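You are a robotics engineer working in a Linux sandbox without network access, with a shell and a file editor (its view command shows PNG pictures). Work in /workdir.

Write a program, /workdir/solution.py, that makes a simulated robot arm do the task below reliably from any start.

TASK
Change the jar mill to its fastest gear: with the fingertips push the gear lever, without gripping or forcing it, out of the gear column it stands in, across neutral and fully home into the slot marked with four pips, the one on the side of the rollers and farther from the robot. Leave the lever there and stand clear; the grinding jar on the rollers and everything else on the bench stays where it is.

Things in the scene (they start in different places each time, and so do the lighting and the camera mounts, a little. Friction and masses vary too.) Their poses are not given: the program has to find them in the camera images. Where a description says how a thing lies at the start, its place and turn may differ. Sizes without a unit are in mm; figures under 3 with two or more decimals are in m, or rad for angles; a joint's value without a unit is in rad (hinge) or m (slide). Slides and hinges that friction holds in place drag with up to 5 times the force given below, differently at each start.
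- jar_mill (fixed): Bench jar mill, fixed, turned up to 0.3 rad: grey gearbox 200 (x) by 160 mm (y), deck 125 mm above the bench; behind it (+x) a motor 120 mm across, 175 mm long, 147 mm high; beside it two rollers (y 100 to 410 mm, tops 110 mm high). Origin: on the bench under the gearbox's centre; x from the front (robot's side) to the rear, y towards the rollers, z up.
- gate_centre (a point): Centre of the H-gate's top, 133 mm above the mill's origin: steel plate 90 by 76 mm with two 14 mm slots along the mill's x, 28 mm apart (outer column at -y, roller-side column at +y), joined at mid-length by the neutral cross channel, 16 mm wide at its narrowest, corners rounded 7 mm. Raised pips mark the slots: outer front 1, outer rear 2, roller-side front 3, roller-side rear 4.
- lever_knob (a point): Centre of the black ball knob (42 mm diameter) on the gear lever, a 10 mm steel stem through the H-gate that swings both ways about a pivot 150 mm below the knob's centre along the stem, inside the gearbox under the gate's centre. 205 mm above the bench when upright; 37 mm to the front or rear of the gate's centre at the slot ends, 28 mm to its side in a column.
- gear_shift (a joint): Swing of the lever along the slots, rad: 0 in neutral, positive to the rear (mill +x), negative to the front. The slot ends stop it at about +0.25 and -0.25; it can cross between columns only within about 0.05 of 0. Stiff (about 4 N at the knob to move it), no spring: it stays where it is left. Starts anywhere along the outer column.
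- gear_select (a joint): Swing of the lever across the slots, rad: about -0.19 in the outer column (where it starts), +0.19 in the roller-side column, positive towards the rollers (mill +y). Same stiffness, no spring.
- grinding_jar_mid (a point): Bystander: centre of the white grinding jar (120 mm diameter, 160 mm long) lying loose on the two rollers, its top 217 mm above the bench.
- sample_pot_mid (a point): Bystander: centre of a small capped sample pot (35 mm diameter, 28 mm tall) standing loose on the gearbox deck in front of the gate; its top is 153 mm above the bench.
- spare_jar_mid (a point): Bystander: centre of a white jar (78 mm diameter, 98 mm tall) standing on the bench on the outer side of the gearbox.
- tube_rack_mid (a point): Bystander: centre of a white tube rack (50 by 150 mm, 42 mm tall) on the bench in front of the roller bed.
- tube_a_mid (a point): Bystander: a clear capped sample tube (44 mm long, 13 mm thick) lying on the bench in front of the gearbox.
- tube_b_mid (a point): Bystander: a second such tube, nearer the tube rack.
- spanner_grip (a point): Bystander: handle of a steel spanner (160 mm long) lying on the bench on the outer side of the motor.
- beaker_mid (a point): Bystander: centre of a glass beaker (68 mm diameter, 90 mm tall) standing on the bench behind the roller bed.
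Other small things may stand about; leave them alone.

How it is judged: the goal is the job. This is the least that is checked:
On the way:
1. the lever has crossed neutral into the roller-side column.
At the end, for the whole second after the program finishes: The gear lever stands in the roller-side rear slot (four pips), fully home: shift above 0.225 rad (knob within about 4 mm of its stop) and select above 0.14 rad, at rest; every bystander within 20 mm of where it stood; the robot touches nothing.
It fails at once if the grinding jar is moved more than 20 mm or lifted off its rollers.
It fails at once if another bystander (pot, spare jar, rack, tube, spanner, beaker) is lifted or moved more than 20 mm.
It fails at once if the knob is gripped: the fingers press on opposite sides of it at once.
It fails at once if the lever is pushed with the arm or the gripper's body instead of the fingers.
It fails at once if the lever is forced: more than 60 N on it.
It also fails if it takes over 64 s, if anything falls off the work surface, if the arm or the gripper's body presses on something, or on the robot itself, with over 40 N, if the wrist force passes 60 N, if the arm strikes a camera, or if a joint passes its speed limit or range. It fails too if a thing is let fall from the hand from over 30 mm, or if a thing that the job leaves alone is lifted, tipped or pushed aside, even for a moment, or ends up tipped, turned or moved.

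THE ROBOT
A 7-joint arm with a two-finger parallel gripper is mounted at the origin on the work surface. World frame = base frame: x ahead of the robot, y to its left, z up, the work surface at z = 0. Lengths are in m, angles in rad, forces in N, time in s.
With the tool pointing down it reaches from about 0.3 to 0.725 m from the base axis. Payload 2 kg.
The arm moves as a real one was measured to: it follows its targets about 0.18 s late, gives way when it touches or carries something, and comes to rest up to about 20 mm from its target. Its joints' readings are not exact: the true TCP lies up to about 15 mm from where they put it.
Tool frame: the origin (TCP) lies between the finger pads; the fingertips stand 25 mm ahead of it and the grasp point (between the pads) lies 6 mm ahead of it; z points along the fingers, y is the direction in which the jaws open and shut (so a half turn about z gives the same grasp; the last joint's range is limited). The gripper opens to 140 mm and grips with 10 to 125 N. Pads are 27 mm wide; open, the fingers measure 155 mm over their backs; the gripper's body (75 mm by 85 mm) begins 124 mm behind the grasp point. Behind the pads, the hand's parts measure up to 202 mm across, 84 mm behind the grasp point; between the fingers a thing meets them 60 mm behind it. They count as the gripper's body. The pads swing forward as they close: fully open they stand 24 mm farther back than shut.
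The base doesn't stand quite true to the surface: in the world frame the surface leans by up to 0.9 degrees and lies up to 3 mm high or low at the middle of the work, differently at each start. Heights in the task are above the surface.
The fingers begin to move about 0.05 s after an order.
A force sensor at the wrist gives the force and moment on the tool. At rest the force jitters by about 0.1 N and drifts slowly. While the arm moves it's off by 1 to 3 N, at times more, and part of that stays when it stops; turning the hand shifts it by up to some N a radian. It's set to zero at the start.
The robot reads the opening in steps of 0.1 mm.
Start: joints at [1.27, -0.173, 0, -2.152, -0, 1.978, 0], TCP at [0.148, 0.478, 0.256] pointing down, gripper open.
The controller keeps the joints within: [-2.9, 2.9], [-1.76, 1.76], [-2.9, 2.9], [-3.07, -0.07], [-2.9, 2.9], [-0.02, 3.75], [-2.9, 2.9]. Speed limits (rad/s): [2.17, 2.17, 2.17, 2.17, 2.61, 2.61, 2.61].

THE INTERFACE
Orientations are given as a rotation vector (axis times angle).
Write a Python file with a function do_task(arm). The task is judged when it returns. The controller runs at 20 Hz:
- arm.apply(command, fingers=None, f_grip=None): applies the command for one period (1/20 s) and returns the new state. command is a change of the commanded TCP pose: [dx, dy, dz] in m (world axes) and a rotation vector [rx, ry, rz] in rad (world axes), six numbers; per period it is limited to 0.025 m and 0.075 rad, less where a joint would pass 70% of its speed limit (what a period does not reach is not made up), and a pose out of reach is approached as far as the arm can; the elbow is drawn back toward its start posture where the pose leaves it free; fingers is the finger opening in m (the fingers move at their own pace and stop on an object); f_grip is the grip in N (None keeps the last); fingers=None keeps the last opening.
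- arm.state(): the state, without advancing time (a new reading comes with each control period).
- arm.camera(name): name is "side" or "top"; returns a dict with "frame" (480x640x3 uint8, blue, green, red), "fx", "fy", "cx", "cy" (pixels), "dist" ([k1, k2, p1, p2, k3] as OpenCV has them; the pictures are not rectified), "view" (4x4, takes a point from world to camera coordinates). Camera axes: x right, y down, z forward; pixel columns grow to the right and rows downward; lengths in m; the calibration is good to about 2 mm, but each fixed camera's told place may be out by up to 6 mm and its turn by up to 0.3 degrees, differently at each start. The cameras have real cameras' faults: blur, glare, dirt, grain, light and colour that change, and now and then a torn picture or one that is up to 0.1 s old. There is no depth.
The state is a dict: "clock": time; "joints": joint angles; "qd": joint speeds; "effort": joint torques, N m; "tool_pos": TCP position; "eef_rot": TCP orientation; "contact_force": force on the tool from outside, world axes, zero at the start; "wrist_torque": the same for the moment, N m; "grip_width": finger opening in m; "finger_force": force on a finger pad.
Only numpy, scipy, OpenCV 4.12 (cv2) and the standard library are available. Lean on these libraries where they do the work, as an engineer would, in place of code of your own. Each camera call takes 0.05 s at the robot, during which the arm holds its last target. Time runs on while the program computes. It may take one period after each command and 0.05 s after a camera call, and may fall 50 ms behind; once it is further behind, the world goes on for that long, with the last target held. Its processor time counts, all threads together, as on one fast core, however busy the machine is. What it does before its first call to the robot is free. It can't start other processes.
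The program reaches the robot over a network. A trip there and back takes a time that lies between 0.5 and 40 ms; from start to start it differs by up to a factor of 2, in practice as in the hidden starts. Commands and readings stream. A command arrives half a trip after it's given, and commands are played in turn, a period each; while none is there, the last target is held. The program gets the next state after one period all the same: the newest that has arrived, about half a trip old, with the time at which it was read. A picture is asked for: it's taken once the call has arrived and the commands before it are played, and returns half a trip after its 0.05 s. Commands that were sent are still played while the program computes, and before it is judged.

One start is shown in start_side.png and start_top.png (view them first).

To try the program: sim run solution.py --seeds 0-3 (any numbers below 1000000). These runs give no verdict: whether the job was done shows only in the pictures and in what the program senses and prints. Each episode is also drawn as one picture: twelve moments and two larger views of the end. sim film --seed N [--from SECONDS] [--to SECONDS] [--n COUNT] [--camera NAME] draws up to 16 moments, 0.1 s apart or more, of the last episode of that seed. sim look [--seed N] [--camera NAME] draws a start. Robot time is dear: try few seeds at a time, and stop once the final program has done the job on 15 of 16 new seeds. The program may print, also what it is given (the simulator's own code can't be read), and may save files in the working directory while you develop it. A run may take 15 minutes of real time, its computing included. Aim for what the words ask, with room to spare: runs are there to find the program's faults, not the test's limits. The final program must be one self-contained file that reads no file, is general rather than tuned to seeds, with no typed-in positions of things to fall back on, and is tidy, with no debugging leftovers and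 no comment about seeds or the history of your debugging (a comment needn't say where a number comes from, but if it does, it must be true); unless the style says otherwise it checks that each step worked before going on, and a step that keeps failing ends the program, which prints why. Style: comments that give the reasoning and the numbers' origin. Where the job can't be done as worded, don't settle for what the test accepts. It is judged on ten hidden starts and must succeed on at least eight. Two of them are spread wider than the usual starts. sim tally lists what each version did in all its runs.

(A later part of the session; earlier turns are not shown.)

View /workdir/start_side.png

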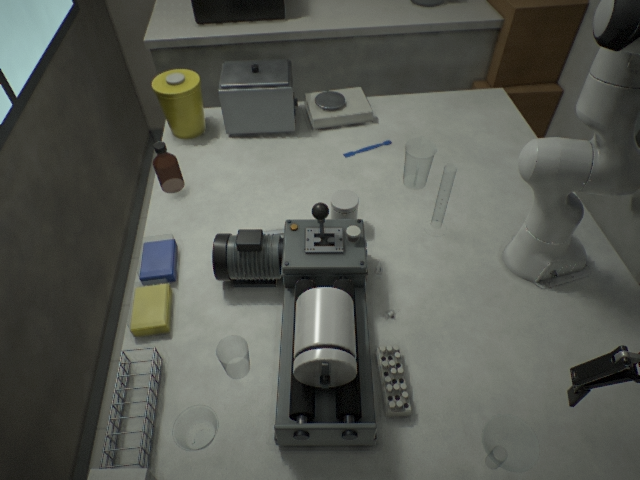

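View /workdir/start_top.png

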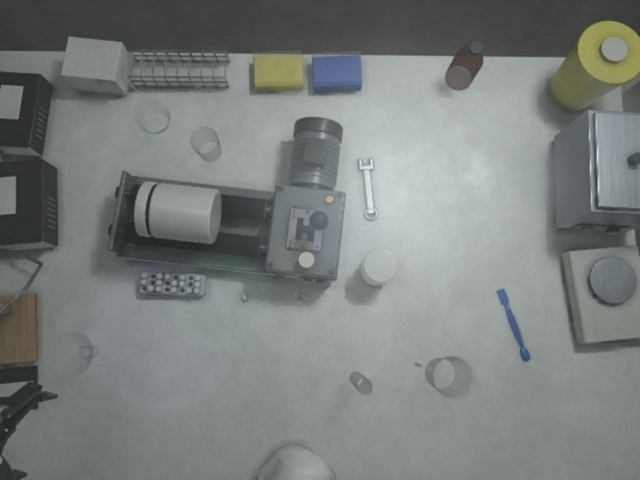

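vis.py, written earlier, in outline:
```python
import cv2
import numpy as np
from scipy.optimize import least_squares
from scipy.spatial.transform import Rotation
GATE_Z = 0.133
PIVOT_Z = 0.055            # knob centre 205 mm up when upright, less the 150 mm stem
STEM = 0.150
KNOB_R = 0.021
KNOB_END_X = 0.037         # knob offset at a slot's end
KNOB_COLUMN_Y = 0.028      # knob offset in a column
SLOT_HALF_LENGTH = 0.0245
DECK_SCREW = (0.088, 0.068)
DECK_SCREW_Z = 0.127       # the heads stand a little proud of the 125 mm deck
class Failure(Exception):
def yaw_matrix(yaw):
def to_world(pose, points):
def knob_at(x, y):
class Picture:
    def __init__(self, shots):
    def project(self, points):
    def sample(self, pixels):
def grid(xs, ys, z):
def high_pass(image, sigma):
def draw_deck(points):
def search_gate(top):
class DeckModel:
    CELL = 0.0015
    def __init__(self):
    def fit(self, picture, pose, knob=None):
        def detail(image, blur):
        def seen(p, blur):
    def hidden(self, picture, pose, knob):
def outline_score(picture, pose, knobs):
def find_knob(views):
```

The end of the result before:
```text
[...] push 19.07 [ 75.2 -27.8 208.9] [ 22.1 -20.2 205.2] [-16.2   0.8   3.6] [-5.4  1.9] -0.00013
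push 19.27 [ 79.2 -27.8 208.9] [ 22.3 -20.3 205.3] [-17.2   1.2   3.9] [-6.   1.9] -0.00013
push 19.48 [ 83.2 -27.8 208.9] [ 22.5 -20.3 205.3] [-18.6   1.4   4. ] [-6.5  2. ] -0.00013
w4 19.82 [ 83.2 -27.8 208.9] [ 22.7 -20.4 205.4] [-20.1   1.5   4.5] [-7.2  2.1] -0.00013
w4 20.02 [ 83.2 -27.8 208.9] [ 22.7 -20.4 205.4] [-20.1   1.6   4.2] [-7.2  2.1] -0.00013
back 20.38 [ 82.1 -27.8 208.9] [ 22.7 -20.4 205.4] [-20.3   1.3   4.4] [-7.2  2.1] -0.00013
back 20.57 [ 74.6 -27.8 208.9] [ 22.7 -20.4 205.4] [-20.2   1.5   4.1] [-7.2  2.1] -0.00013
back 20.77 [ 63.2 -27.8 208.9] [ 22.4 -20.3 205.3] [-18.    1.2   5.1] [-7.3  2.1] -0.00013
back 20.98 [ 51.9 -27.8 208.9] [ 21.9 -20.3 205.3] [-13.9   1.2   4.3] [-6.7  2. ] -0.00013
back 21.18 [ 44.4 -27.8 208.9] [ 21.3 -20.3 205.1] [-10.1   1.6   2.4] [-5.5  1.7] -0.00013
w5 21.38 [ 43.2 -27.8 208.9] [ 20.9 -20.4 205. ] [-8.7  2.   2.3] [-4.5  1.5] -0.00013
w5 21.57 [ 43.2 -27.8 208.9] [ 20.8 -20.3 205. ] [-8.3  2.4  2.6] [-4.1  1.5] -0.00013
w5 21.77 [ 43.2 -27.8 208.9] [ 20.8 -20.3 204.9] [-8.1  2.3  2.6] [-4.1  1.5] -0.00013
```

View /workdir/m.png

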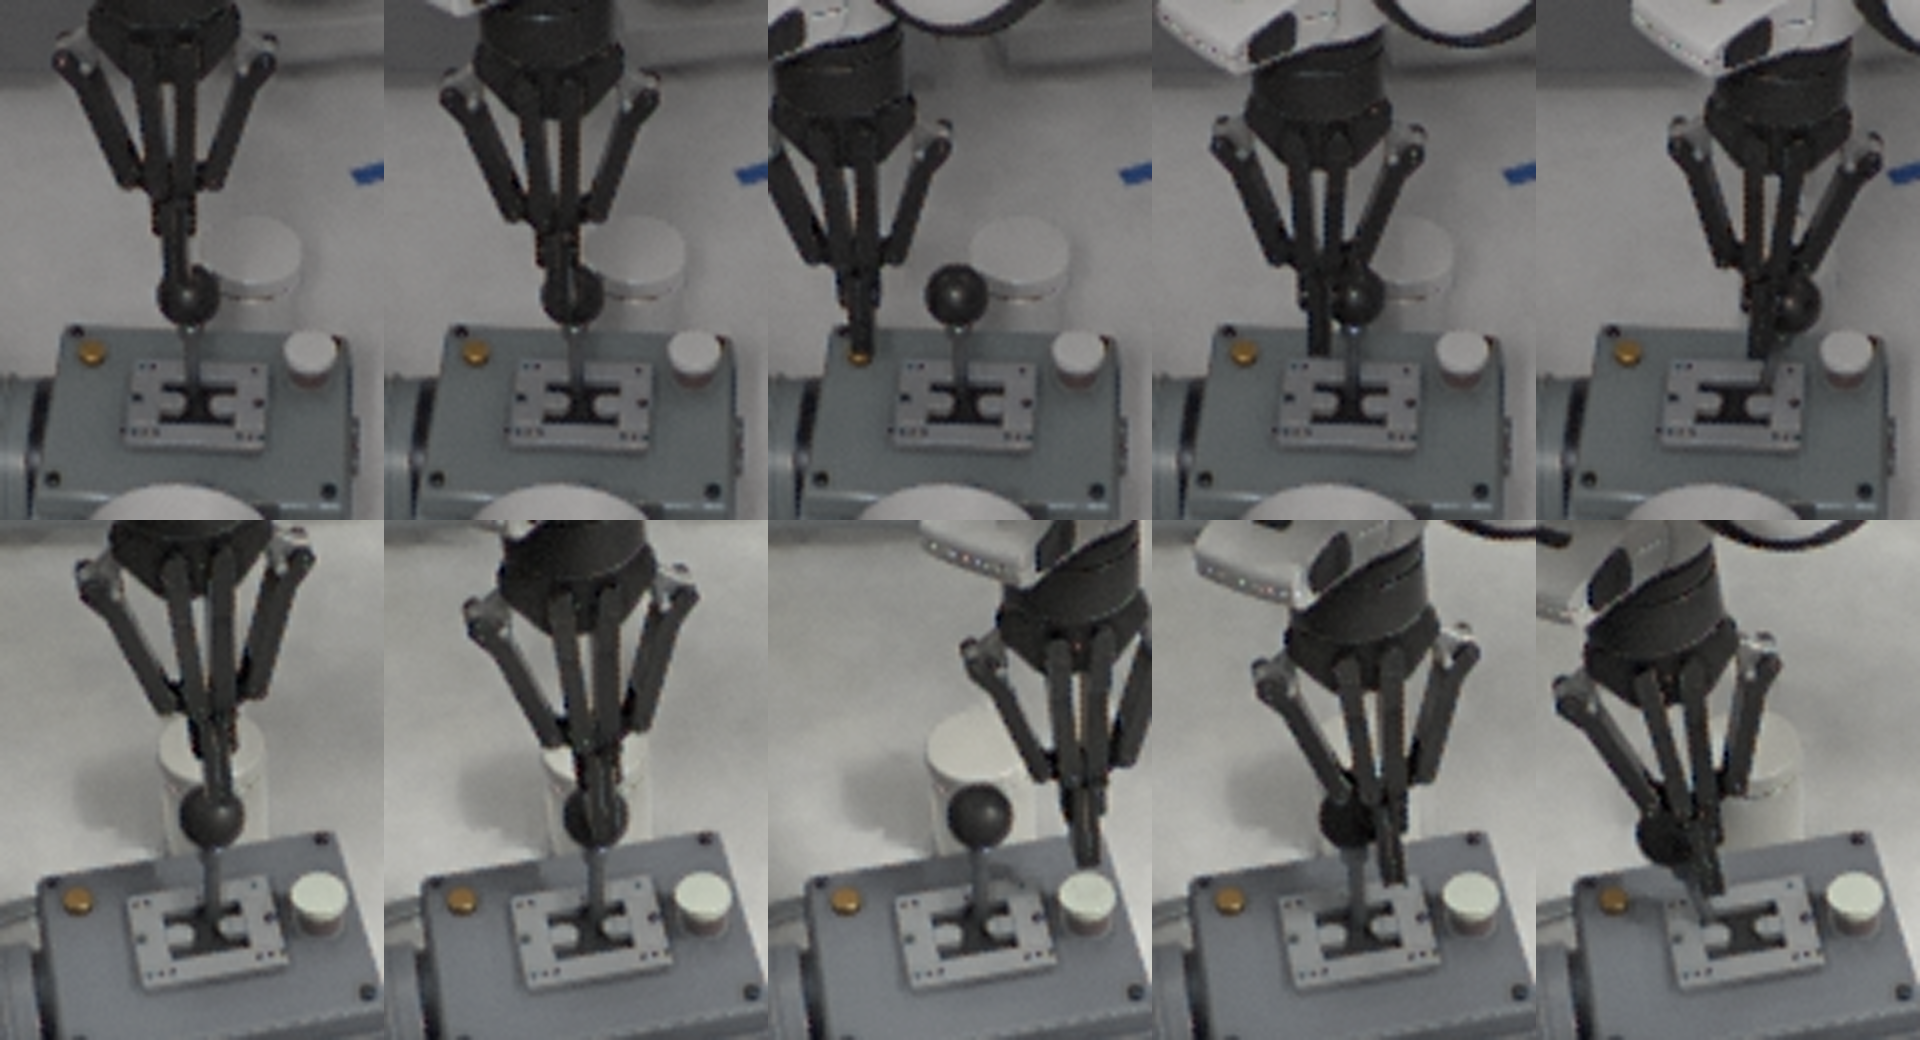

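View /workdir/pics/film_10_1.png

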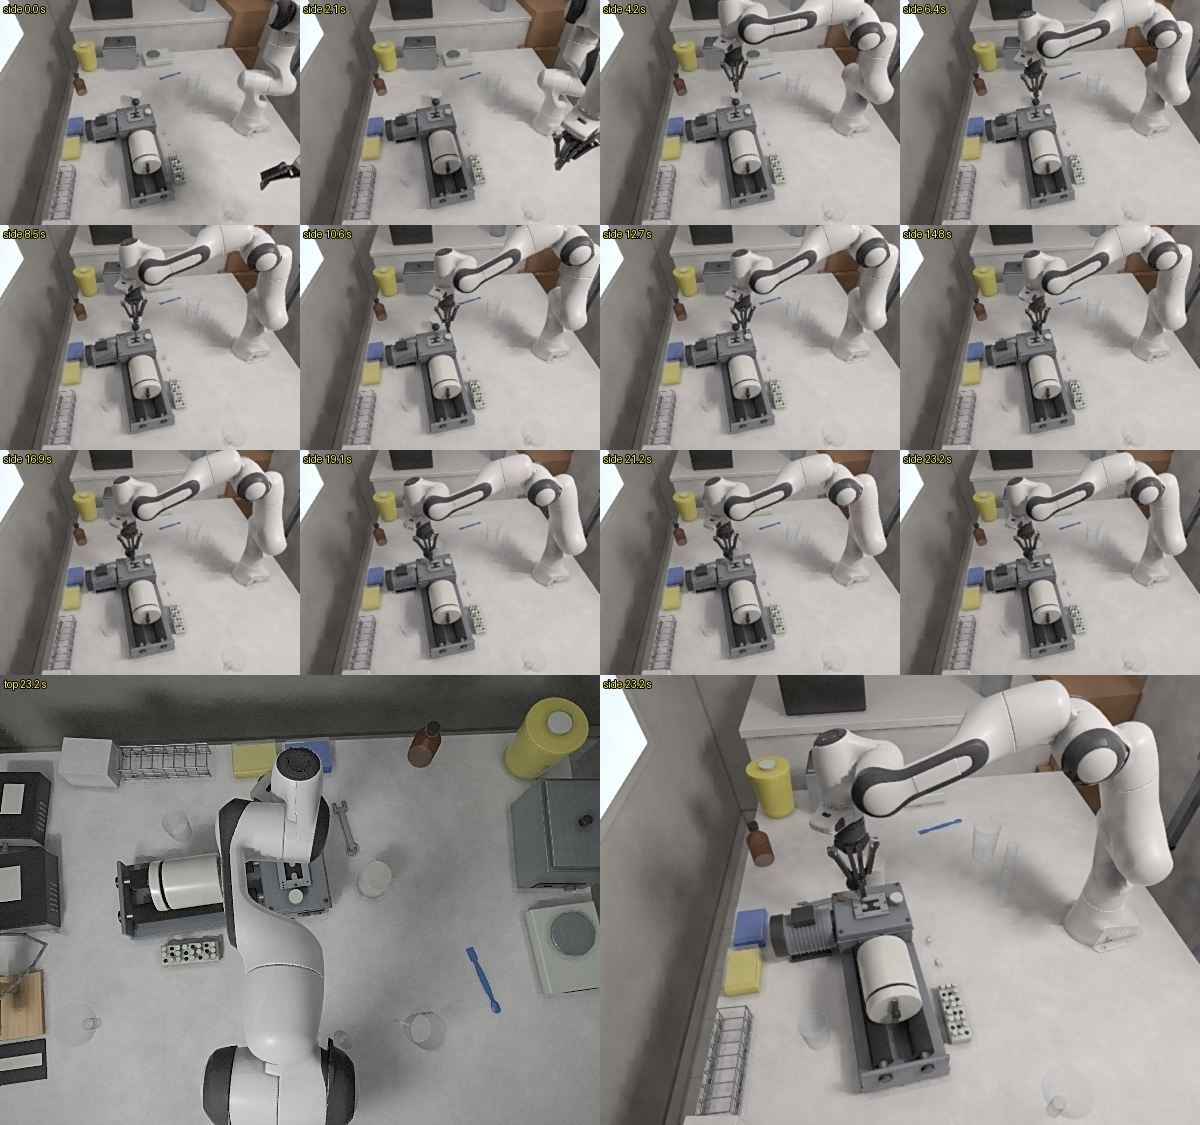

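```bash
cd /workdir; cat > ov.py <<'E'
import pickle,glob,itertools
from vis import *
rows=[];Z=8
for f in sorted(glob.glob('data/e_*')):
    log,pics,pose,ps,k=pickle.load(open(f,'rb'));P=Picture([pics[0][0]]);print(ps-pose)
    u,v=P.project(to_world(ps,np.array([0,-.028,.215]))).astype(int);row=[]
    for i in(0,1,2,5):
        g=(255*(pics[i][0]['frame'][v-35:v+30,u-30:u+30]/255.)**.55).astype('u1')
        im=cv2.resize(g,None,fx=Z,fy=Z,interpolation=cv2.INTER_CUBIC);s=pics[i][2];R=Rotation.from_rotvec(s['eef_rot'])
        for z in(.025,-.04):
            c=np.array([[a*.0135,b*.0075,z] for a,b in((1,1),(1,-1),(-1,-1),(-1,1))]);q=(P.project(R.apply(c)+s['tool_pos']+np.r_[(ps-pose)[:2],0])-[u-30,v-35]+.5)*Z
            cv2.polylines(im,[q.astype('i4')],True,(0,0,255),1)
        row.append(im)
    rows.append(np.hstack(row))
cv2.imwrite('m.png',np.vstack(rows))
E
python3 ov.py
```

View /workdir/m.png

```text
[ 0.00113399  0.00483978 -0.00024872]
[ 0.00213484 -0.00344354  0.00397324]
```

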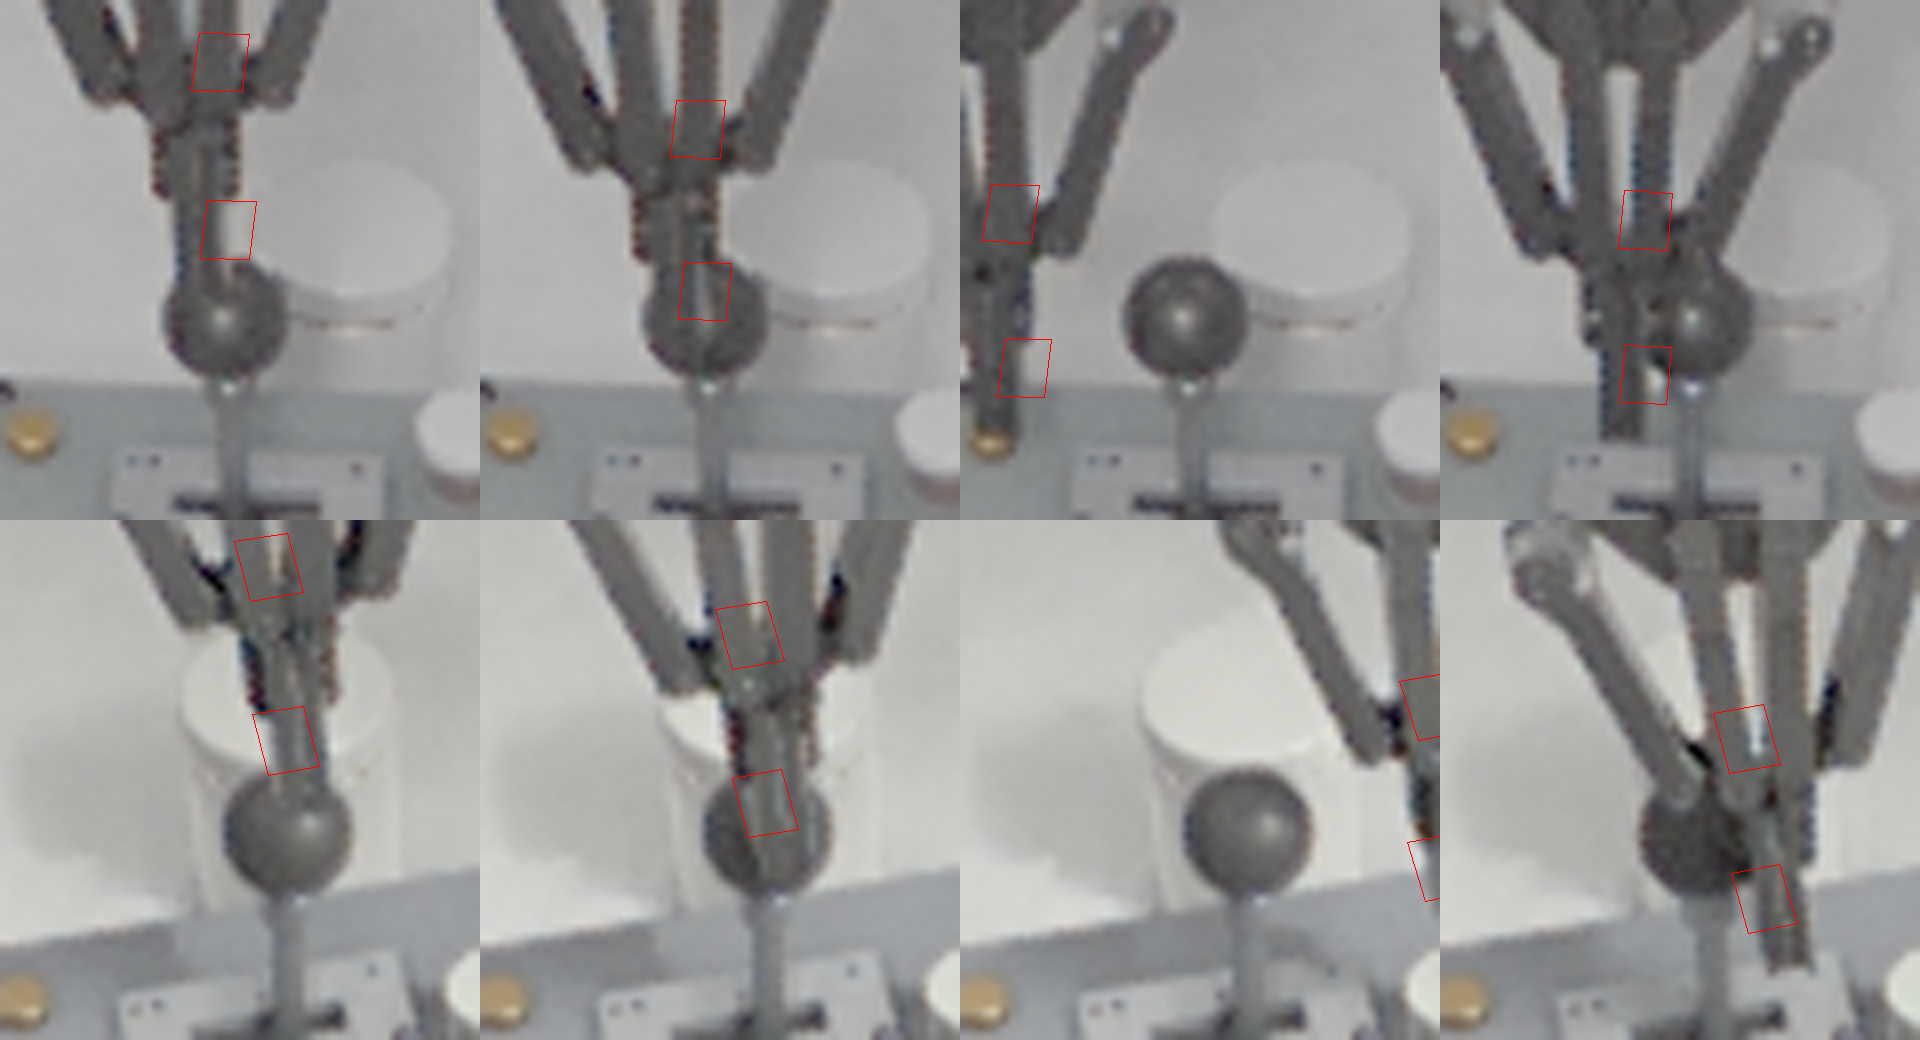

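```bash
cd /workdir; cat > solution.py <<'E'
"""Shift the jar mill into fourth gear by pushing its lever with the shut fingers.

1. Both cameras find the H-gate. The knob is always measured against the gate in the same
   picture, so the cameras' mounting errors cancel.
2. Joint readings and cameras together can misplace the fingertips by a knob's radius. The
   side camera measures that error across its line of sight; a light touch on top of the
   knob gives the part along it.
3. Look, push, look again: along the outer slot to neutral, across, then home to the rear.
   Each push is chosen from where the knob is seen, so one that fell short is made good.
The fingers stay shut throughout, so the knob cannot get between them.
"""
import cv2
import numpy as np
from scipy.optimize import least_squares
from scipy.spatial.transform import Rotation

# ---- The mill, in its own frame (m); from the task text unless noted ----
GATE_Z = 0.133
PIVOT_Z = 0.055             # the upright knob's 205 mm, less the stem
STEM = 0.150
KNOB_R = 0.021
SLOT_END_X = 0.037          # the knob's offset at a slot's end
COLUMN_Y = 0.028            # the knob's offset in a column
SLOT_HALF_LENGTH = 0.0245   # measured on top pictures rectified to the gate's plane
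DECK_SCREW = (0.088, 0.068)  # likewise
DECK_SCREW_Z = 0.127        # estimate: the heads stand a little proud of the 125 mm deck

# ---- What counts as done, as knob offsets (m) ----
NEUTRAL_X = 0.0045          # the channel lets the knob through within +-6 mm (3 mm play at half the lever)
IN_COLUMN_Y = 0.021         # select 0.14 rad
HOME_X = 0.0345             # shift 0.225 rad is 33.5 mm; 1 mm more for the camera's error

# ---- The shut fingers, in the tool frame (m) ----
TIP_Z = 0.025
PAD_HALF_WIDTH = 0.0135
PAD_THICKNESS = 0.0075      # (155 mm over the backs - 140 mm opening) / 2
CONTACT_Z = TIP_Z - 0.011   # meet the knob 11 mm up the pad; the tip stays 30 mm above the sample pot
FLEX = 0.00018              # m/N that the fingers yield unseen by the joints, measured against a slot's end

# ---- Motion and force ----
PERIOD = 0.05
LAG = 0.25                  # s: the arm's 0.18 s, the network and one period
GAP = 0.012                 # left between finger and knob while going down or up beside it
CRUISE_Z = PIVOT_Z + STEM + KNOB_R + 0.030   # CONTACT_Z's height between pushes: tip 19 mm over the knob
STOP_RISE = 5.0             # N over the sliding drag that mean a wall; the sensor errs by up to 3 N
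MAX_PUSH = 32.0             # N: well over the worst drag (5 x 4 N), about half of what forces the lever
LAST_PUSH_START = 52.0      # s: leaves time for one push and the retreat within the 64 s
LAST_PUSH_END = 60.0


class Failure(Exception):
    """A step has failed for good; the message says why."""


# ======================================= Geometry =======================================

def yaw_matrix(yaw):
    return Rotation.from_rotvec([0, 0, yaw]).as_matrix()


def to_world(pose, points):
    """Mill frame to world frame; pose is (x, y, yaw)."""
    return points @ yaw_matrix(pose[2]).T + [pose[0], pose[1], 0]


def knob_at(x, y):
    """The knob's centre in the mill frame: it moves on a sphere about the pivot."""
    x, y = np.broadcast_arrays(x, y)
    return np.stack([x, y, PIVOT_Z + np.sqrt(STEM**2 - x**2 - y**2)], -1)


def grid(xs, ys, z):
    x, y = np.meshgrid(xs, ys)
    return np.stack([x, y, np.full_like(x, z)], -1)


def unit(v):
    return v / np.linalg.norm(v, axis=-1, keepdims=True)


# ======================================== Vision ========================================

class Picture:
    """Three frames of one camera merged into one picture of log brightness.

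    In logarithms, exposure and shadows add a level instead of scaling the contrast.
    The median thins the grain and outvotes a torn or stale frame.
    """

    def __init__(self, arm, name):
        shots = [arm.camera(name) for _ in range(3)]
        self.cam = shots[0]
        self.view = np.asarray(self.cam["view"], float)
        self.eye = -self.view[:3, :3].T @ self.view[:3, 3]
        logs = [np.log(cv2.cvtColor(s["frame"], cv2.COLOR_BGR2GRAY).astype(np.float32) + 8) for s in shots]
        self.log = np.median([g - g.mean() for g in logs], axis=0)

    def project(self, points):
        """Pixels of world points (OpenCV's lens model, without projectPoints' costly Jacobian)."""
        q = points @ self.view[:3, :3].T + self.view[:3, 3]
        x, y = q[..., 0] / q[..., 2], q[..., 1] / q[..., 2]
        k1, k2, p1, p2, k3 = self.cam["dist"]
        r2 = x * x + y * y
        radial = 1 + r2 * (k1 + r2 * (k2 + r2 * k3))
        u = x * radial + 2 * p1 * x * y + p2 * (r2 + 2 * x * x)
        v = y * radial + p1 * (r2 + 2 * y * y) + 2 * p2 * x * y
        return np.stack([u * self.cam["fx"] + self.cam["cx"], v * self.cam["fy"] + self.cam["cy"]], -1)

    def at(self, points):
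        """Log brightness at a 2-d array of world points."""
        return cv2.remap(self.log, self.project(points).astype(np.float32), None, cv2.INTER_CUBIC,
                         borderMode=cv2.BORDER_REPLICATE)

    def axes_at(self, point):
        """Unit vectors at a point: along the line of sight, and two across it (level, and upward)."""
        sight = unit(point - self.eye)
        level = unit(np.cross(sight, [0, 0, 1]))
        return sight, level, np.cross(level, sight)


def band_pass(image, fine, coarse):
    """Keep the detail between two blur radii (in cells): drops both grain and shading."""
    image = cv2.GaussianBlur(image, (0, 0), fine)
    return image - cv2.GaussianBlur(image, (0, 0), coarse)


def best_match(image, template):
    """Correlation of the best match, and its (column, row) counted from the centred position."""
    scores = cv2.matchTemplate(image, template, cv2.TM_CCOEFF_NORMED)
    _, score, _, place = cv2.minMaxLoc(scores)
    return score, np.array(place) - (np.array(scores.shape[::-1]) - 1) / 2


def draw_deck(points):
    """Expected log brightness of the deck at mill-frame points (levels judged from pictures)."""
    x, y = abs(points[..., 0]), abs(points[..., 1])
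    image = np.zeros(x.shape, np.float32)
    image[(x < 0.047) & (y < 0.040)] = -0.25                       # shade round the plate
    image[(x < 0.045) & (y < 0.038)] = 0.2                         # the plate
    tongues = np.hypot(np.minimum(x - 0.015, 0), y) < 0.007        # steel between the two columns
    image[(x < SLOT_HALF_LENGTH) & (y < 0.021) & ~tongues] = -0.9  # the H
    image[np.hypot(x - 0.040, y) < 0.003] = -0.6                   # the plate's screws
    image[np.hypot(x - DECK_SCREW[0], y - DECK_SCREW[1]) < 0.005] = -0.7
    return image


def cells(half_count, cell):
    return np.arange(-half_count, half_count + 1) * cell


def search_gate(picture, centre, reach, yaws):
    """Rough mill poses, best first: the drawn plate is matched to the picture rectified to its plane."""
    cell, half = 0.0025, 24                                        # about a pixel; the plate and a rim of deck
    span = cells(round(reach / cell) + half, cell)
    seen = band_pass(picture.at(grid(centre[0] + span, centre[1] + span, GATE_Z)), 0.3, 4)
    found = []
    for yaw in yaws:
        drawn = draw_deck(grid(cells(half, cell), cells(half, cell), 0) @ yaw_matrix(yaw))
        score, shift = best_match(seen, band_pass(drawn, 0.7, 4))
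        found.append((score, np.append(centre + shift * cell, yaw)))
    return [pose for _, pose in sorted(found, key=lambda f: -f[0])]


def fit_gate(picture, pose, knob=None):
    """Align the drawn deck with a picture to a fraction of a pixel. Returns pose and correlation."""
    cell = 0.0015
    points = grid(cells(66, cell), cells(53, cell), GATE_Z)
    x, y = abs(points[..., 0]), abs(points[..., 1])
    to_screw = np.hypot(x - DECK_SCREW[0], y - DECK_SCREW[1])
    points[to_screw < 0.03, 2] = DECK_SCREW_Z
    # The plate fixes the place, the far screws the turn; the rest of the deck may carry the pot.
    used = ((x < 0.050) & (y < 0.045)) | (to_screw < 0.009)
    if knob is not None:
        used &= ~behind_lever(picture, pose, knob, points)
    # Drawn three times finer and averaged down, so that edges fall truly between cells.
    deck = cv2.resize(draw_deck(grid(cells(199, cell / 3), cells(160, cell / 3), 0)), used.shape[::-1],
                      interpolation=cv2.INTER_AREA)
    nudges = np.diag([0.0003, 0.0003, 0.004])                      # each moves the plate's rim by about 0.3 mm

    def seen(p):
        return band_pass(picture.at(to_world(p, points)), blur, 5)[used]

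    def jacobian(p):                                               # by hand: remap is too coarse for tiny steps
        return np.stack([(seen(p[:3] + n) - seen(p[:3] - n)) / (2 * n.sum()) for n in nudges] + [-drawn], -1)

    for blur in (2.0, 0.5):                                        # blurred first, for a wider basin
        drawn = band_pass(deck, np.hypot(blur, 1.0), 5)[used]      # the camera blurs by about a cell
        pose = least_squares(lambda p: seen(p[:3]) - p[3] * drawn, np.append(pose, 1.0), jacobian,
                             x_scale="jac", loss="soft_l1", f_scale=0.08, ftol=1e-3, max_nfev=8).x[:3]
    return pose, np.corrcoef(seen(pose), drawn)[0, 1]


def behind_lever(picture, pose, knob, points):
    """Which mill-frame points the knob and its stem hide, with 3 mm to spare."""
    rays = unit(to_world(pose, points) - picture.eye)
    pivot = knob_at(0, 0) - [0, 0, STEM]
    hidden = np.zeros(points.shape[:-1], bool)
    for share, radius in [(1, KNOB_R)] + [(s, 0.005) for s in np.arange(0.5, 0.9, 0.04)]:
        centre = to_world(pose, pivot + share * (knob - pivot)) - picture.eye
        hidden |= np.linalg.norm(np.cross(rays, centre), axis=-1) < radius + 0.003
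    return hidden


def find_knob(picture, pose):
    """The knob's centre in the mill frame, and how much of its outline steps from dark to light (0 to 1)."""
    _, level, upward = picture.axes_at(to_world(pose, knob_at(0, 0)))
    turn = np.linspace(0, 2 * np.pi, 36, endpoint=False)[:, None]
    ring = np.cos(turn) * level + np.sin(turn) * upward
    best = np.zeros(3)
    for count, step in ((21, 0.002), (12, 0.00025)):               # the lever's whole range, then finely
        x, y = np.meshgrid(best[0] + cells(count, step), best[1] + cells(count, step))
        knobs = knob_at(x.ravel(), y.ravel())
        inner, outer = (picture.at(to_world(pose, knobs)[:, None] + ring * r)
                        for r in (KNOB_R - 0.002, KNOB_R + 0.002))  # about a pixel to either side
        # Saturating keeps one bright neighbour from outweighing the rest of the outline.
        scores = np.tanh((outer - inner) / 0.4).mean(1)
        best = knobs[scores.argmax()]
    return best, scores.max()


def find_fingers(picture, tcp, rotation):
    """Where the shut fingers are seen less where they should be, across the line of sight; and the correlation."""
    tip = tcp + rotation[:, 2] * TIP_Z
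    _, level, upward = picture.axes_at(tip)
    plane = np.array([level, upward])
    cell, half, margin = 0.0005, 60, 80                            # a 60 mm template, sought within +-40 mm
    centre = tip + 0.008 * upward                                  # more finger than background in the template
    span = cells(half + margin, cell)
    seen = picture.at(centre + grid(span, span, 0)[..., :2] @ plane)
    drawn = np.ones((2 * half + 1, 2 * half + 1), np.float32)
    # The pads, and the thicker finger from 43 mm behind the tip (measured in side pictures).
    for thickness, front in ((PAD_THICKNESS, TIP_Z), (0.0145, TIP_Z - 0.043)):
        corners = np.array([[x, y, z] for x in (-PAD_HALF_WIDTH, PAD_HALF_WIDTH)
                            for y in (-thickness, thickness) for z in (front, TIP_Z - 0.08)])
        outline = (tcp + corners @ rotation.T - centre) @ plane.T / cell + half
        cv2.fillConvexPoly(drawn, cv2.convexHull(outline.round().astype(np.int32)), 0)
    score, shift = best_match(seen, cv2.GaussianBlur(drawn, (0, 0), 3))
    return shift * cell @ plane, score


def locate_mill(arm):
    """The mill's pose as the side camera sees it, since that camera guides the rest of the job."""
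    for _ in range(3):
        top, side = Picture(arm, "top"), Picture(arm, "side")
        # All the bench the arm can reach ahead. The gate looks the same after half a turn; with the
        # turn kept within +-1.2 rad, +x is the end away from the robot and +y the rollers' side.
        rough = search_gate(top, np.array([0.55, 0.0]), 0.45, np.arange(-1.2, 1.21, 0.1))
        top_pose, _ = max((fit_gate(top, p) for p in rough[:2]), key=lambda f: f[1])
        # The two cameras' mounting errors can set their results some 20 mm apart.
        side_pose, _ = fit_gate(side, search_gate(side, top_pose[:2], 0.03, [top_pose[2]])[0])
        knob, outline = find_knob(side, side_pose)
        top_pose, top_score = fit_gate(top, top_pose, knob)
        side_pose, side_score = fit_gate(side, side_pose, knob)
        print(f"gate at {side_pose.round(3)}; match: top {top_score:.2f}, side {side_score:.2f}, knob {outline:.2f}")
        if min(top_score, side_score, outline) > 0.5 and abs(top_pose[2] - side_pose[2]) < 0.06:
            return side_pose
    raise Failure("the gate and its knob were not found in both cameras")


def look_at_knob(arm, pose):
    for _ in range(3):
        knob, outline = find_knob(Picture(arm, "side"), pose)
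        if outline > 0.4:
            print(f"{arm.state()['clock']:.1f} s: knob at {(knob[:2] * 1000).round(1)} mm, outline {outline:.2f}")
            return knob
    raise Failure("the knob cannot be made out in the side camera")


# ======================================== Motion ========================================

class Hand:
    """Moves the shut fingers' contact point (CONTACT_Z on the tool's axis) in the mill's frame."""

    def __init__(self, arm, pose):
        self.arm, self.pose = arm, pose
        self.mill = yaw_matrix(pose[2])
        self.state = arm.state()
        self.error = np.zeros(3)       # true position less the joints' reading, once calibrated
        self.trim = np.zeros(3)        # added to goals to make up for the arm resting off its target
        self.target = self.position()
        # The pads' flat backs face along the slots. Pushing home takes a target up to 0.1 m beyond the
        # gate, so for a far mill the hand leans outward, which spares 0.32 m of reach a radian.
        lean = np.clip((np.hypot(pose[0], pose[1]) - 0.60) / 0.32, 0, 0.3)
        self.axes = Rotation.from_euler("xzy", [np.pi, np.pi / 2, -lean]).as_matrix()

    def rotation(self):
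        return Rotation.from_rotvec(self.state["eef_rot"]).as_matrix()

    def position(self):
        world = self.state["tool_pos"] + CONTACT_Z * self.rotation()[:, 2]
        return (world - [self.pose[0], self.pose[1], 0]) @ self.mill + self.error

    def force(self):
        return np.asarray(self.state["contact_force"]) @ self.mill

    def correct(self, error):
        self.error = self.error + error
        self.target = self.target + error

    def step(self, shift=np.zeros(3), turn=np.zeros(3)):
        self.state = self.arm.apply(np.concatenate([self.mill @ shift, turn]), fingers=0.0, f_grip=40.0)
        self.target = self.target + shift

    def rest_force(self):
        """The force sensor's present zero; it drifts, and shifts with every move."""
        readings = []
        for _ in range(4):
            self.step()
            readings.append(self.force())
        return np.mean(readings, 0)

    def glide(self, goal, speed=0.15, turn=np.zeros(3)):
        """Take the target smoothly to a goal, at the given mean speed."""
        way = goal + self.trim - self.target
        # At mid-way the pace is 1.5 times the mean: 0.04 rad a period stays under the 0.075 limit.
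        count = int(max(np.linalg.norm(way) / speed / PERIOD, np.linalg.norm(turn) / 0.04, 6))
        share = np.linspace(0, 1, count + 1)
        for part in np.diff(share**2 * (3 - 2 * share)):
            self.step(part * way, part * turn)

    def move(self, goal, speed=0.15, turn=np.zeros(3), tolerance=0.003):
        """Glide to a goal, then trim the target until the hand itself is there."""
        self.glide(goal, speed, turn)
        for count in range(50):
            miss = goal - self.position()
            if np.linalg.norm(miss) < tolerance:
                return
            # First let the lag run out; then 2/s is slow enough not to swing with that lag.
            trim = 2.0 * PERIOD * miss * (count * PERIOD > LAG)
            self.trim = self.trim + trim
            self.step(trim)
        if np.linalg.norm(miss) > tolerance + 0.004:
            raise Failure(f"the hand stays {np.linalg.norm(miss) * 1000:.0f} mm off its goal")

    def travel(self, goal):
        """Rise, then cross the bench well above the grinding jar (217 mm) while turning the hand."""
        turn = Rotation.from_matrix(self.mill @ self.axes @ self.rotation().T).as_rotvec()
        self.glide(np.append(self.target[:2], goal[2]))
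        self.move(goal, 0.28, turn, tolerance=0.006)


def calibrate_fingers(hand, knob):
    """Find the fingers' true place relative to the gate."""
    down = hand.axes[:, 2]
    touching = knob - down * (KNOB_R + TIP_Z - CONTACT_Z)
    hand.travel(touching + [0, 0, 0.085])      # high enough for the tips to stand against the pale bench
    for _ in range(3):
        hand.rest_force()                      # lets the arm come to rest
        picture = Picture(hand.arm, "side")
        hand.step()
        seen, score = find_fingers(picture, hand.state["tool_pos"], hand.rotation())
        if score > 0.6:
            break
    else:
        raise Failure("the fingertips cannot be made out in the side camera")
    # Depth is unknown so far. Taking the height as right leaves an error that the pads' width covers.
    sight = picture.axes_at(hand.state["tool_pos"])[0] @ hand.mill
    seen = seen @ hand.mill
    hand.correct(seen - sight * seen[2] / sight[2])

    hand.move(touching - 0.022 * down)
    zero = hand.rest_force()
    # 2.5 N along the stem is too little to swing the lever (4 N across it).
    while (zero - hand.force()) @ down < 2.5:
        if (hand.target - hand.trim - touching) @ down > 0.030:
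            raise Failure("the fingertips did not meet the top of the knob")
        hand.step(0.020 * PERIOD * down)
    hand.correct(sight * ((touching - hand.position()) @ down) / (sight @ down))
    print(f"fingers lie {(hand.error * 1000).round(1)} mm from their reading; match {score:.2f}")
    hand.move(np.append(hand.position()[:2], CRUISE_Z), tolerance=0.008)


def push(hand, knob, axis, goal):
    """Push the knob along the mill's x (axis 0) or y (axis 1) until it is at the goal or meets a wall."""
    sign = np.sign(goal - knob[axis])
    ahead = sign * np.eye(3)[axis]
    # From the contact point to the knob's centre: off the pad's back along x, off both pads' edges along y.
    face, depth = (hand.axes[:, 1], PAD_THICKNESS) if axis == 0 else (hand.axes[:, 0], PAD_HALF_WIDTH)
    reach = face * np.sign(face @ ahead) * (depth + KNOB_R)
    start = knob - reach - GAP * ahead
    hand.move(np.append(start[:2], CRUISE_Z), tolerance=0.005)
    hand.move(start)
    zero = hand.rest_force()

    places, forces, drags = [], [], []
    while True:
        forces.append((zero - hand.force()) @ ahead)
        force = np.mean(forces[-3:])
        pushed = hand.position() + reach       # where the knob is, if it lies against the finger
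        places.append(pushed @ ahead - FLEX * force)
        pace = (places[-1] - places[-4]) / (3 * PERIOD) if len(places) > 3 else 0.0
        left = sign * goal - places[-1] - LAG * pace
        if places[-1] > knob @ ahead + 0.004 and pace > 0.008:
            drags.append(force)
        limit = min(np.median(drags) + STOP_RISE, MAX_PUSH) if len(drags) > 3 else MAX_PUSH
        if left < 0 or force > limit or hand.state["clock"] > LAST_PUSH_END:
            break
        # The arm yields nearly 3 mm a newton, so the target has to run far ahead of the hand. Steer by
        # the hand's own place: slow down near the goal, and hold the line and the knob's falling arc.
        on_line = knob.copy()
        on_line[axis] = np.clip(pushed[axis], -SLOT_END_X, SLOT_END_X)
        miss = knob_at(*on_line[:2]) - pushed
        miss[axis] = 0
        hand.step(PERIOD * (np.clip(2.0 * left, 0.010, 0.035) * ahead + 1.0 * miss))
    print(f"pushed along {'xy'[axis]} to about {sign * places[-1] * 1000:.1f} mm, ending at {force:.1f} N")

    # Take the load off before rising, or the finger would drag the knob with it.
    clear = hand.position() - GAP * ahead
    hand.move(clear, tolerance=0.007)
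    hand.move(np.append(clear[:2], CRUISE_Z), tolerance=0.010)


def shift_to_fourth(hand):
    for _ in range(8):                         # three pushes do it when none falls short
        knob = look_at_knob(hand.arm, hand.pose)
        x, y = knob[:2]
        if y > IN_COLUMN_Y and x > HOME_X:
            return
        if hand.state["clock"] > LAST_PUSH_START:
            break
        if y > IN_COLUMN_Y:
            push(hand, knob, 0, SLOT_END_X + 0.010)    # aimed past the end, so that the stop itself ends it
        elif abs(x) < NEUTRAL_X or y > 0:              # past the middle the channel only widens
            push(hand, knob, 1, COLUMN_Y + 0.001)
        else:
            push(hand, knob, 0, 0.0)
    raise Failure(f"out of time or tries, with the knob at {(knob[:2] * 1000).round(1)} mm")


def do_task(arm):
    hand = None
    try:
        pose = locate_mill(arm)
        knob = look_at_knob(arm, pose)
        hand = Hand(arm, pose)
        calibrate_fingers(hand, knob)
        shift_to_fourth(hand)
        print("the lever is home in fourth gear")
    except Failure as failure:
        print(f"giving up: {failure}")
    if hand is not None:                       # stand clear, straight up
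        hand.glide(np.append(hand.position()[:2], CRUISE_Z + 0.07))
        hand.rest_force()
E
cat > wrap.py <<'E'

import pickle,time
_do=do_task
class Rec:
    def __init__(s,a): s.a=a; s.log=[]; s.pics=[]
    def state(s): return s.a.state()
    def apply(s,c,**k):
        st=s.a.apply(c,**k); s.log.append((np.array(c),st)); return st
    def camera(s,n):
        c=s.a.camera(n); s.pics.append((n,c,s.a.state())); return c
_lm=locate_mill; _P={}
def locate_mill(a):
    _P['p']=_lm(a); return _P['p']
def do_task(arm):
    r=Rec(arm)
    try: _do(r)
    finally:
        fn='data/r_%d.pkl'%time.time_ns(); print(fn)
        pickle.dump((r.log,r.pics,_P.get('p')),open(fn,'wb'))
E
cat > offl.py <<'E'
import pickle,glob,time
from solution import *
class A:
    def __init__(s,d): s.d=d;s.i=0
    def camera(s,n): s.i+=1; return s.d[n][s.i%len(s.d[n])]
    def state(s): return {'clock':0}
for f in sorted(glob.glob('data/c_*')):
    a=A(pickle.load(open(f,'rb')));t=time.process_time();p=locate_mill(a);look_at_knob(a,p);print(time.process_time()-t)
for f in sorted(glob.glob('data/e_*')):
    log,pics,pose,ps,k=pickle.load(open(f,'rb'))
    for i in(0,2):
        s=pics[i][2];print(find_fingers(Picture(A({'side':[pics[i][0]]}),'side'),s['tool_pos'],Rotation.from_rotvec(s['eef_rot']).as_matrix()))
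print(Rotation.from_euler("xzy", [np.pi, np.pi / 2, -.2]).as_matrix().round(2))
E
OMP_NUM_THREADS=1 python3 offl.py
```

```text
gate at [ 0.631 -0.043  0.113]; match: top 0.88, side 0.82, knob 0.93
0.0 s: knob at [-12.  -28.5] mm, outline 0.93
0.4438994399999999
gate at [ 0.601 -0.158  0.38 ]; match: top 0.88, side 0.82, knob 0.94
0.0 s: knob at [-30.2 -29.5] mm, outline 0.93
0.41020042
gate at [ 0.592 -0.105 -0.116]; match: top 0.91, side 0.75, knob 0.94
0.0 s: knob at [  7.2 -28.8] mm, outline 0.94
0.44325396000000006
gate at [ 0.517 -0.16  -0.39 ]; match: top 0.93, side 0.81, knob 0.94
0.0 s: knob at [ 23.2 -27. ] mm, outline 0.94
0.39965812
gate at [ 0.632 -0.139 -0.364]; match: top 0.90, side 0.77, knob 0.94
0.0 s: knob at [-30.2 -29.5] mm, outline 0.94
0.4093396600000001
gate at [ 0.623 -0.072 -0.272]; match: top 0.92, side 0.85, knob 0.95
0.0 s: knob at [ 35.  -28.2] mm, outline 0.96
0.38211156999999973
gate at [ 0.536 -0.201 -0.594]; match: top 0.90, side 0.82, knob 0.91
0.0 s: knob at [  8.5 -28.2] mm, outline 0.90
0.38084989000000036
gate at [ 0.58  -0.008 -0.401]; match: top 0.83, side 0.83, knob 0.93
0.0 s: knob at [-14.5 -29.5] mm, outline 0.93
0.4033938300000002
(array([ 0.00952299,  0.00075005, -0.0011181 ]), 0.7224243879318237)
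(array([ 0.00961869,  0.01074048, -0.01082234]), 0.8220618963241577)
(array([ 0.00044779, -0.0027277 ,  0.00293413]), 0.6911719441413879)
(array([-0.00191844,  0.00655087, -0.00637618]), 0.867082953453064)
[[ 0.    0.98  0.2 ]
 [ 1.   -0.    0.  ]
 [ 0.    0.2  -0.98]]
```

```bash
cd /workdir; cat solution.py wrap.py > dev.py; sim run dev.py --seeds 0-3
```

```text
seed 0: ran (32.45 s, 0.36 s of it while the program computed)
  peaks (forces smoothed over 0.04 s; joint_speed as a share of its limit): {'wrist_N': 16.83, 'joint_speed': 0.35}
  printed:
    gate at [ 0.517 -0.16  -0.389]; match: top 0.93, side 0.81, knob 0.94
    0.9 s: knob at [ 23.2 -27.2] mm, outline 0.94
    fingers lie [-3.6 12.2 -4.4] mm from their reading; match 0.93
    9.0 s: knob at [ 23.2 -27.2] mm, outline 0.93
    pushed along x to about 1.9 mm, ending at 7.0 N
    14.0 s: knob at [  2.5 -28. ] mm, outline 0.90
    pushed along y to about 26.3 mm, ending at 6.3 N
    22.3 s: knob at [ 2.5 25. ] mm, outline 0.89
    pushed along x to about 40.6 mm, ending at 12.3 N
    30.5 s: knob at [35.  24.8] mm, outline 0.86
    the lever is home in fourth gear
    data/r_1799219166868017082.pkl
seed 1: ran (36.8 s, 0.37 s of it while the program computed)
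  peaks (forces smoothed over 0.04 s; joint_speed as a share of its limit): {'wrist_N': 16.68, 'joint_speed': 0.42}
  printed:
    gate at [ 0.631 -0.043  0.113]; match: top 0.88, side 0.82, knob 0.93
    1.0 s: knob at [-12.2 -28.5] mm, outline 0.93
    fingers lie [ 0.6 12.6 -2.1] mm from their reading; match 0.93
    8.4 s: knob at [-12.2 -28.5] mm, outline 0.85
    pushed along x to about -3.2 mm, ending at 7.7 N
    15.4 s: knob at [ -4.5 -28.5] mm, outline 0.92
    pushed along x to about -0.6 mm, ending at 7.4 N
    21.0 s: knob at [ -2.8 -28.5] mm, outline 0.92
    pushed along y to about 26.6 mm, ending at 6.8 N
    27.3 s: knob at [-2.  26.3] mm, outline 0.82
    pushed along x to about 39.5 mm, ending at 12.3 N
    34.8 s: knob at [36.  24.8] mm, outline 0.84
    the lever is home in fourth gear
    data/r_1799219172707939593.pkl
seed 2: ran (46.47 s, 0.39 s of it while the program computed)
  peaks (forces smoothed over 0.04 s; joint_speed as a share of its limit): {'wrist_N': 34.23, 'joint_speed': 0.59}
  printed:
    gate at [ 0.591 -0.105 -0.116]; match: top 0.90, side 0.75, knob 0.94
    1.0 s: knob at [  7.2 -28.5] mm, outline 0.94
    fingers lie [ 7.4 22.6 -1.9] mm from their reading; match 0.94
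    8.4 s: knob at [  7.5 -28.5] mm, outline 0.84
    pushed along x to about 1.8 mm, ending at 6.8 N
    14.3 s: knob at [  3.3 -28.8] mm, outline 0.93
    pushed along y to about 26.7 mm, ending at 6.0 N
    21.6 s: knob at [ 2.8 24. ] mm, outline 0.77
    pushed along x to about 38.3 mm, ending at 12.4 N
    29.8 s: knob at [34.2 24. ] mm, outline 0.87
    pushed along x to about 35.8 mm, ending at 32.0 N
    44.5 s: knob at [35.2 24. ] mm, outline 0.86
    the lever is home in fourth gear
    data/r_1799219182314045761.pkl
seed 3: ran (61.67 s, 0.36 s of it while the program computed)
  peaks (forces smoothed over 0.04 s; joint_speed as a share of its limit): {'wrist_N': 37.81, 'joint_speed': 0.47}
  printed:
    gate at [ 0.601 -0.158  0.381]; match: top 0.88, side 0.82, knob 0.94
    1.0 s: knob at [-30.2 -29.2] mm, outline 0.94
    fingers lie [ 4.9  6.8 -1.1] mm from their reading; match 0.90
    9.3 s: knob at [-30.2 -29.2] mm, outline 0.93
    pushed along x to about -2.8 mm, ending at 7.8 N
    16.4 s: knob at [ -4.  -29.5] mm, outline 0.94
    pushed along y to about 26.8 mm, ending at 6.6 N
    22.6 s: knob at [-3.5 27. ] mm, outline 0.87
    pushed along x to about 35.7 mm, ending at 12.3 N
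    29.7 s: knob at [33.2 26.8] mm, outline 0.89
    pushed along x to about 35.5 mm, ending at 32.1 N
    38.9 s: knob at [34.5 26.8] mm, outline 0.85
    pushed along x to about 35.3 mm, ending at 32.1 N
    49.3 s: knob at [34.5 26.8] mm, outline 0.87
    pushed along x to about 35.3 mm, ending at 32.2 N
    59.7 s: knob at [34.5 26.8] mm, outline 0.86
    giving up: out of time or tries, with the knob at [34.5 26.8] mm
    data/r_1799219205071976064.pkl
seed 0 drawn, picture: /workdir/pics/film_14_0.png
seed 1 drawn, picture: /workdir/pics/film_14_1.png
seed 2 drawn, picture: /workdir/pics/film_14_2.png
seed 3 drawn, picture: /workdir/pics/film_14_3.png
4 run
```

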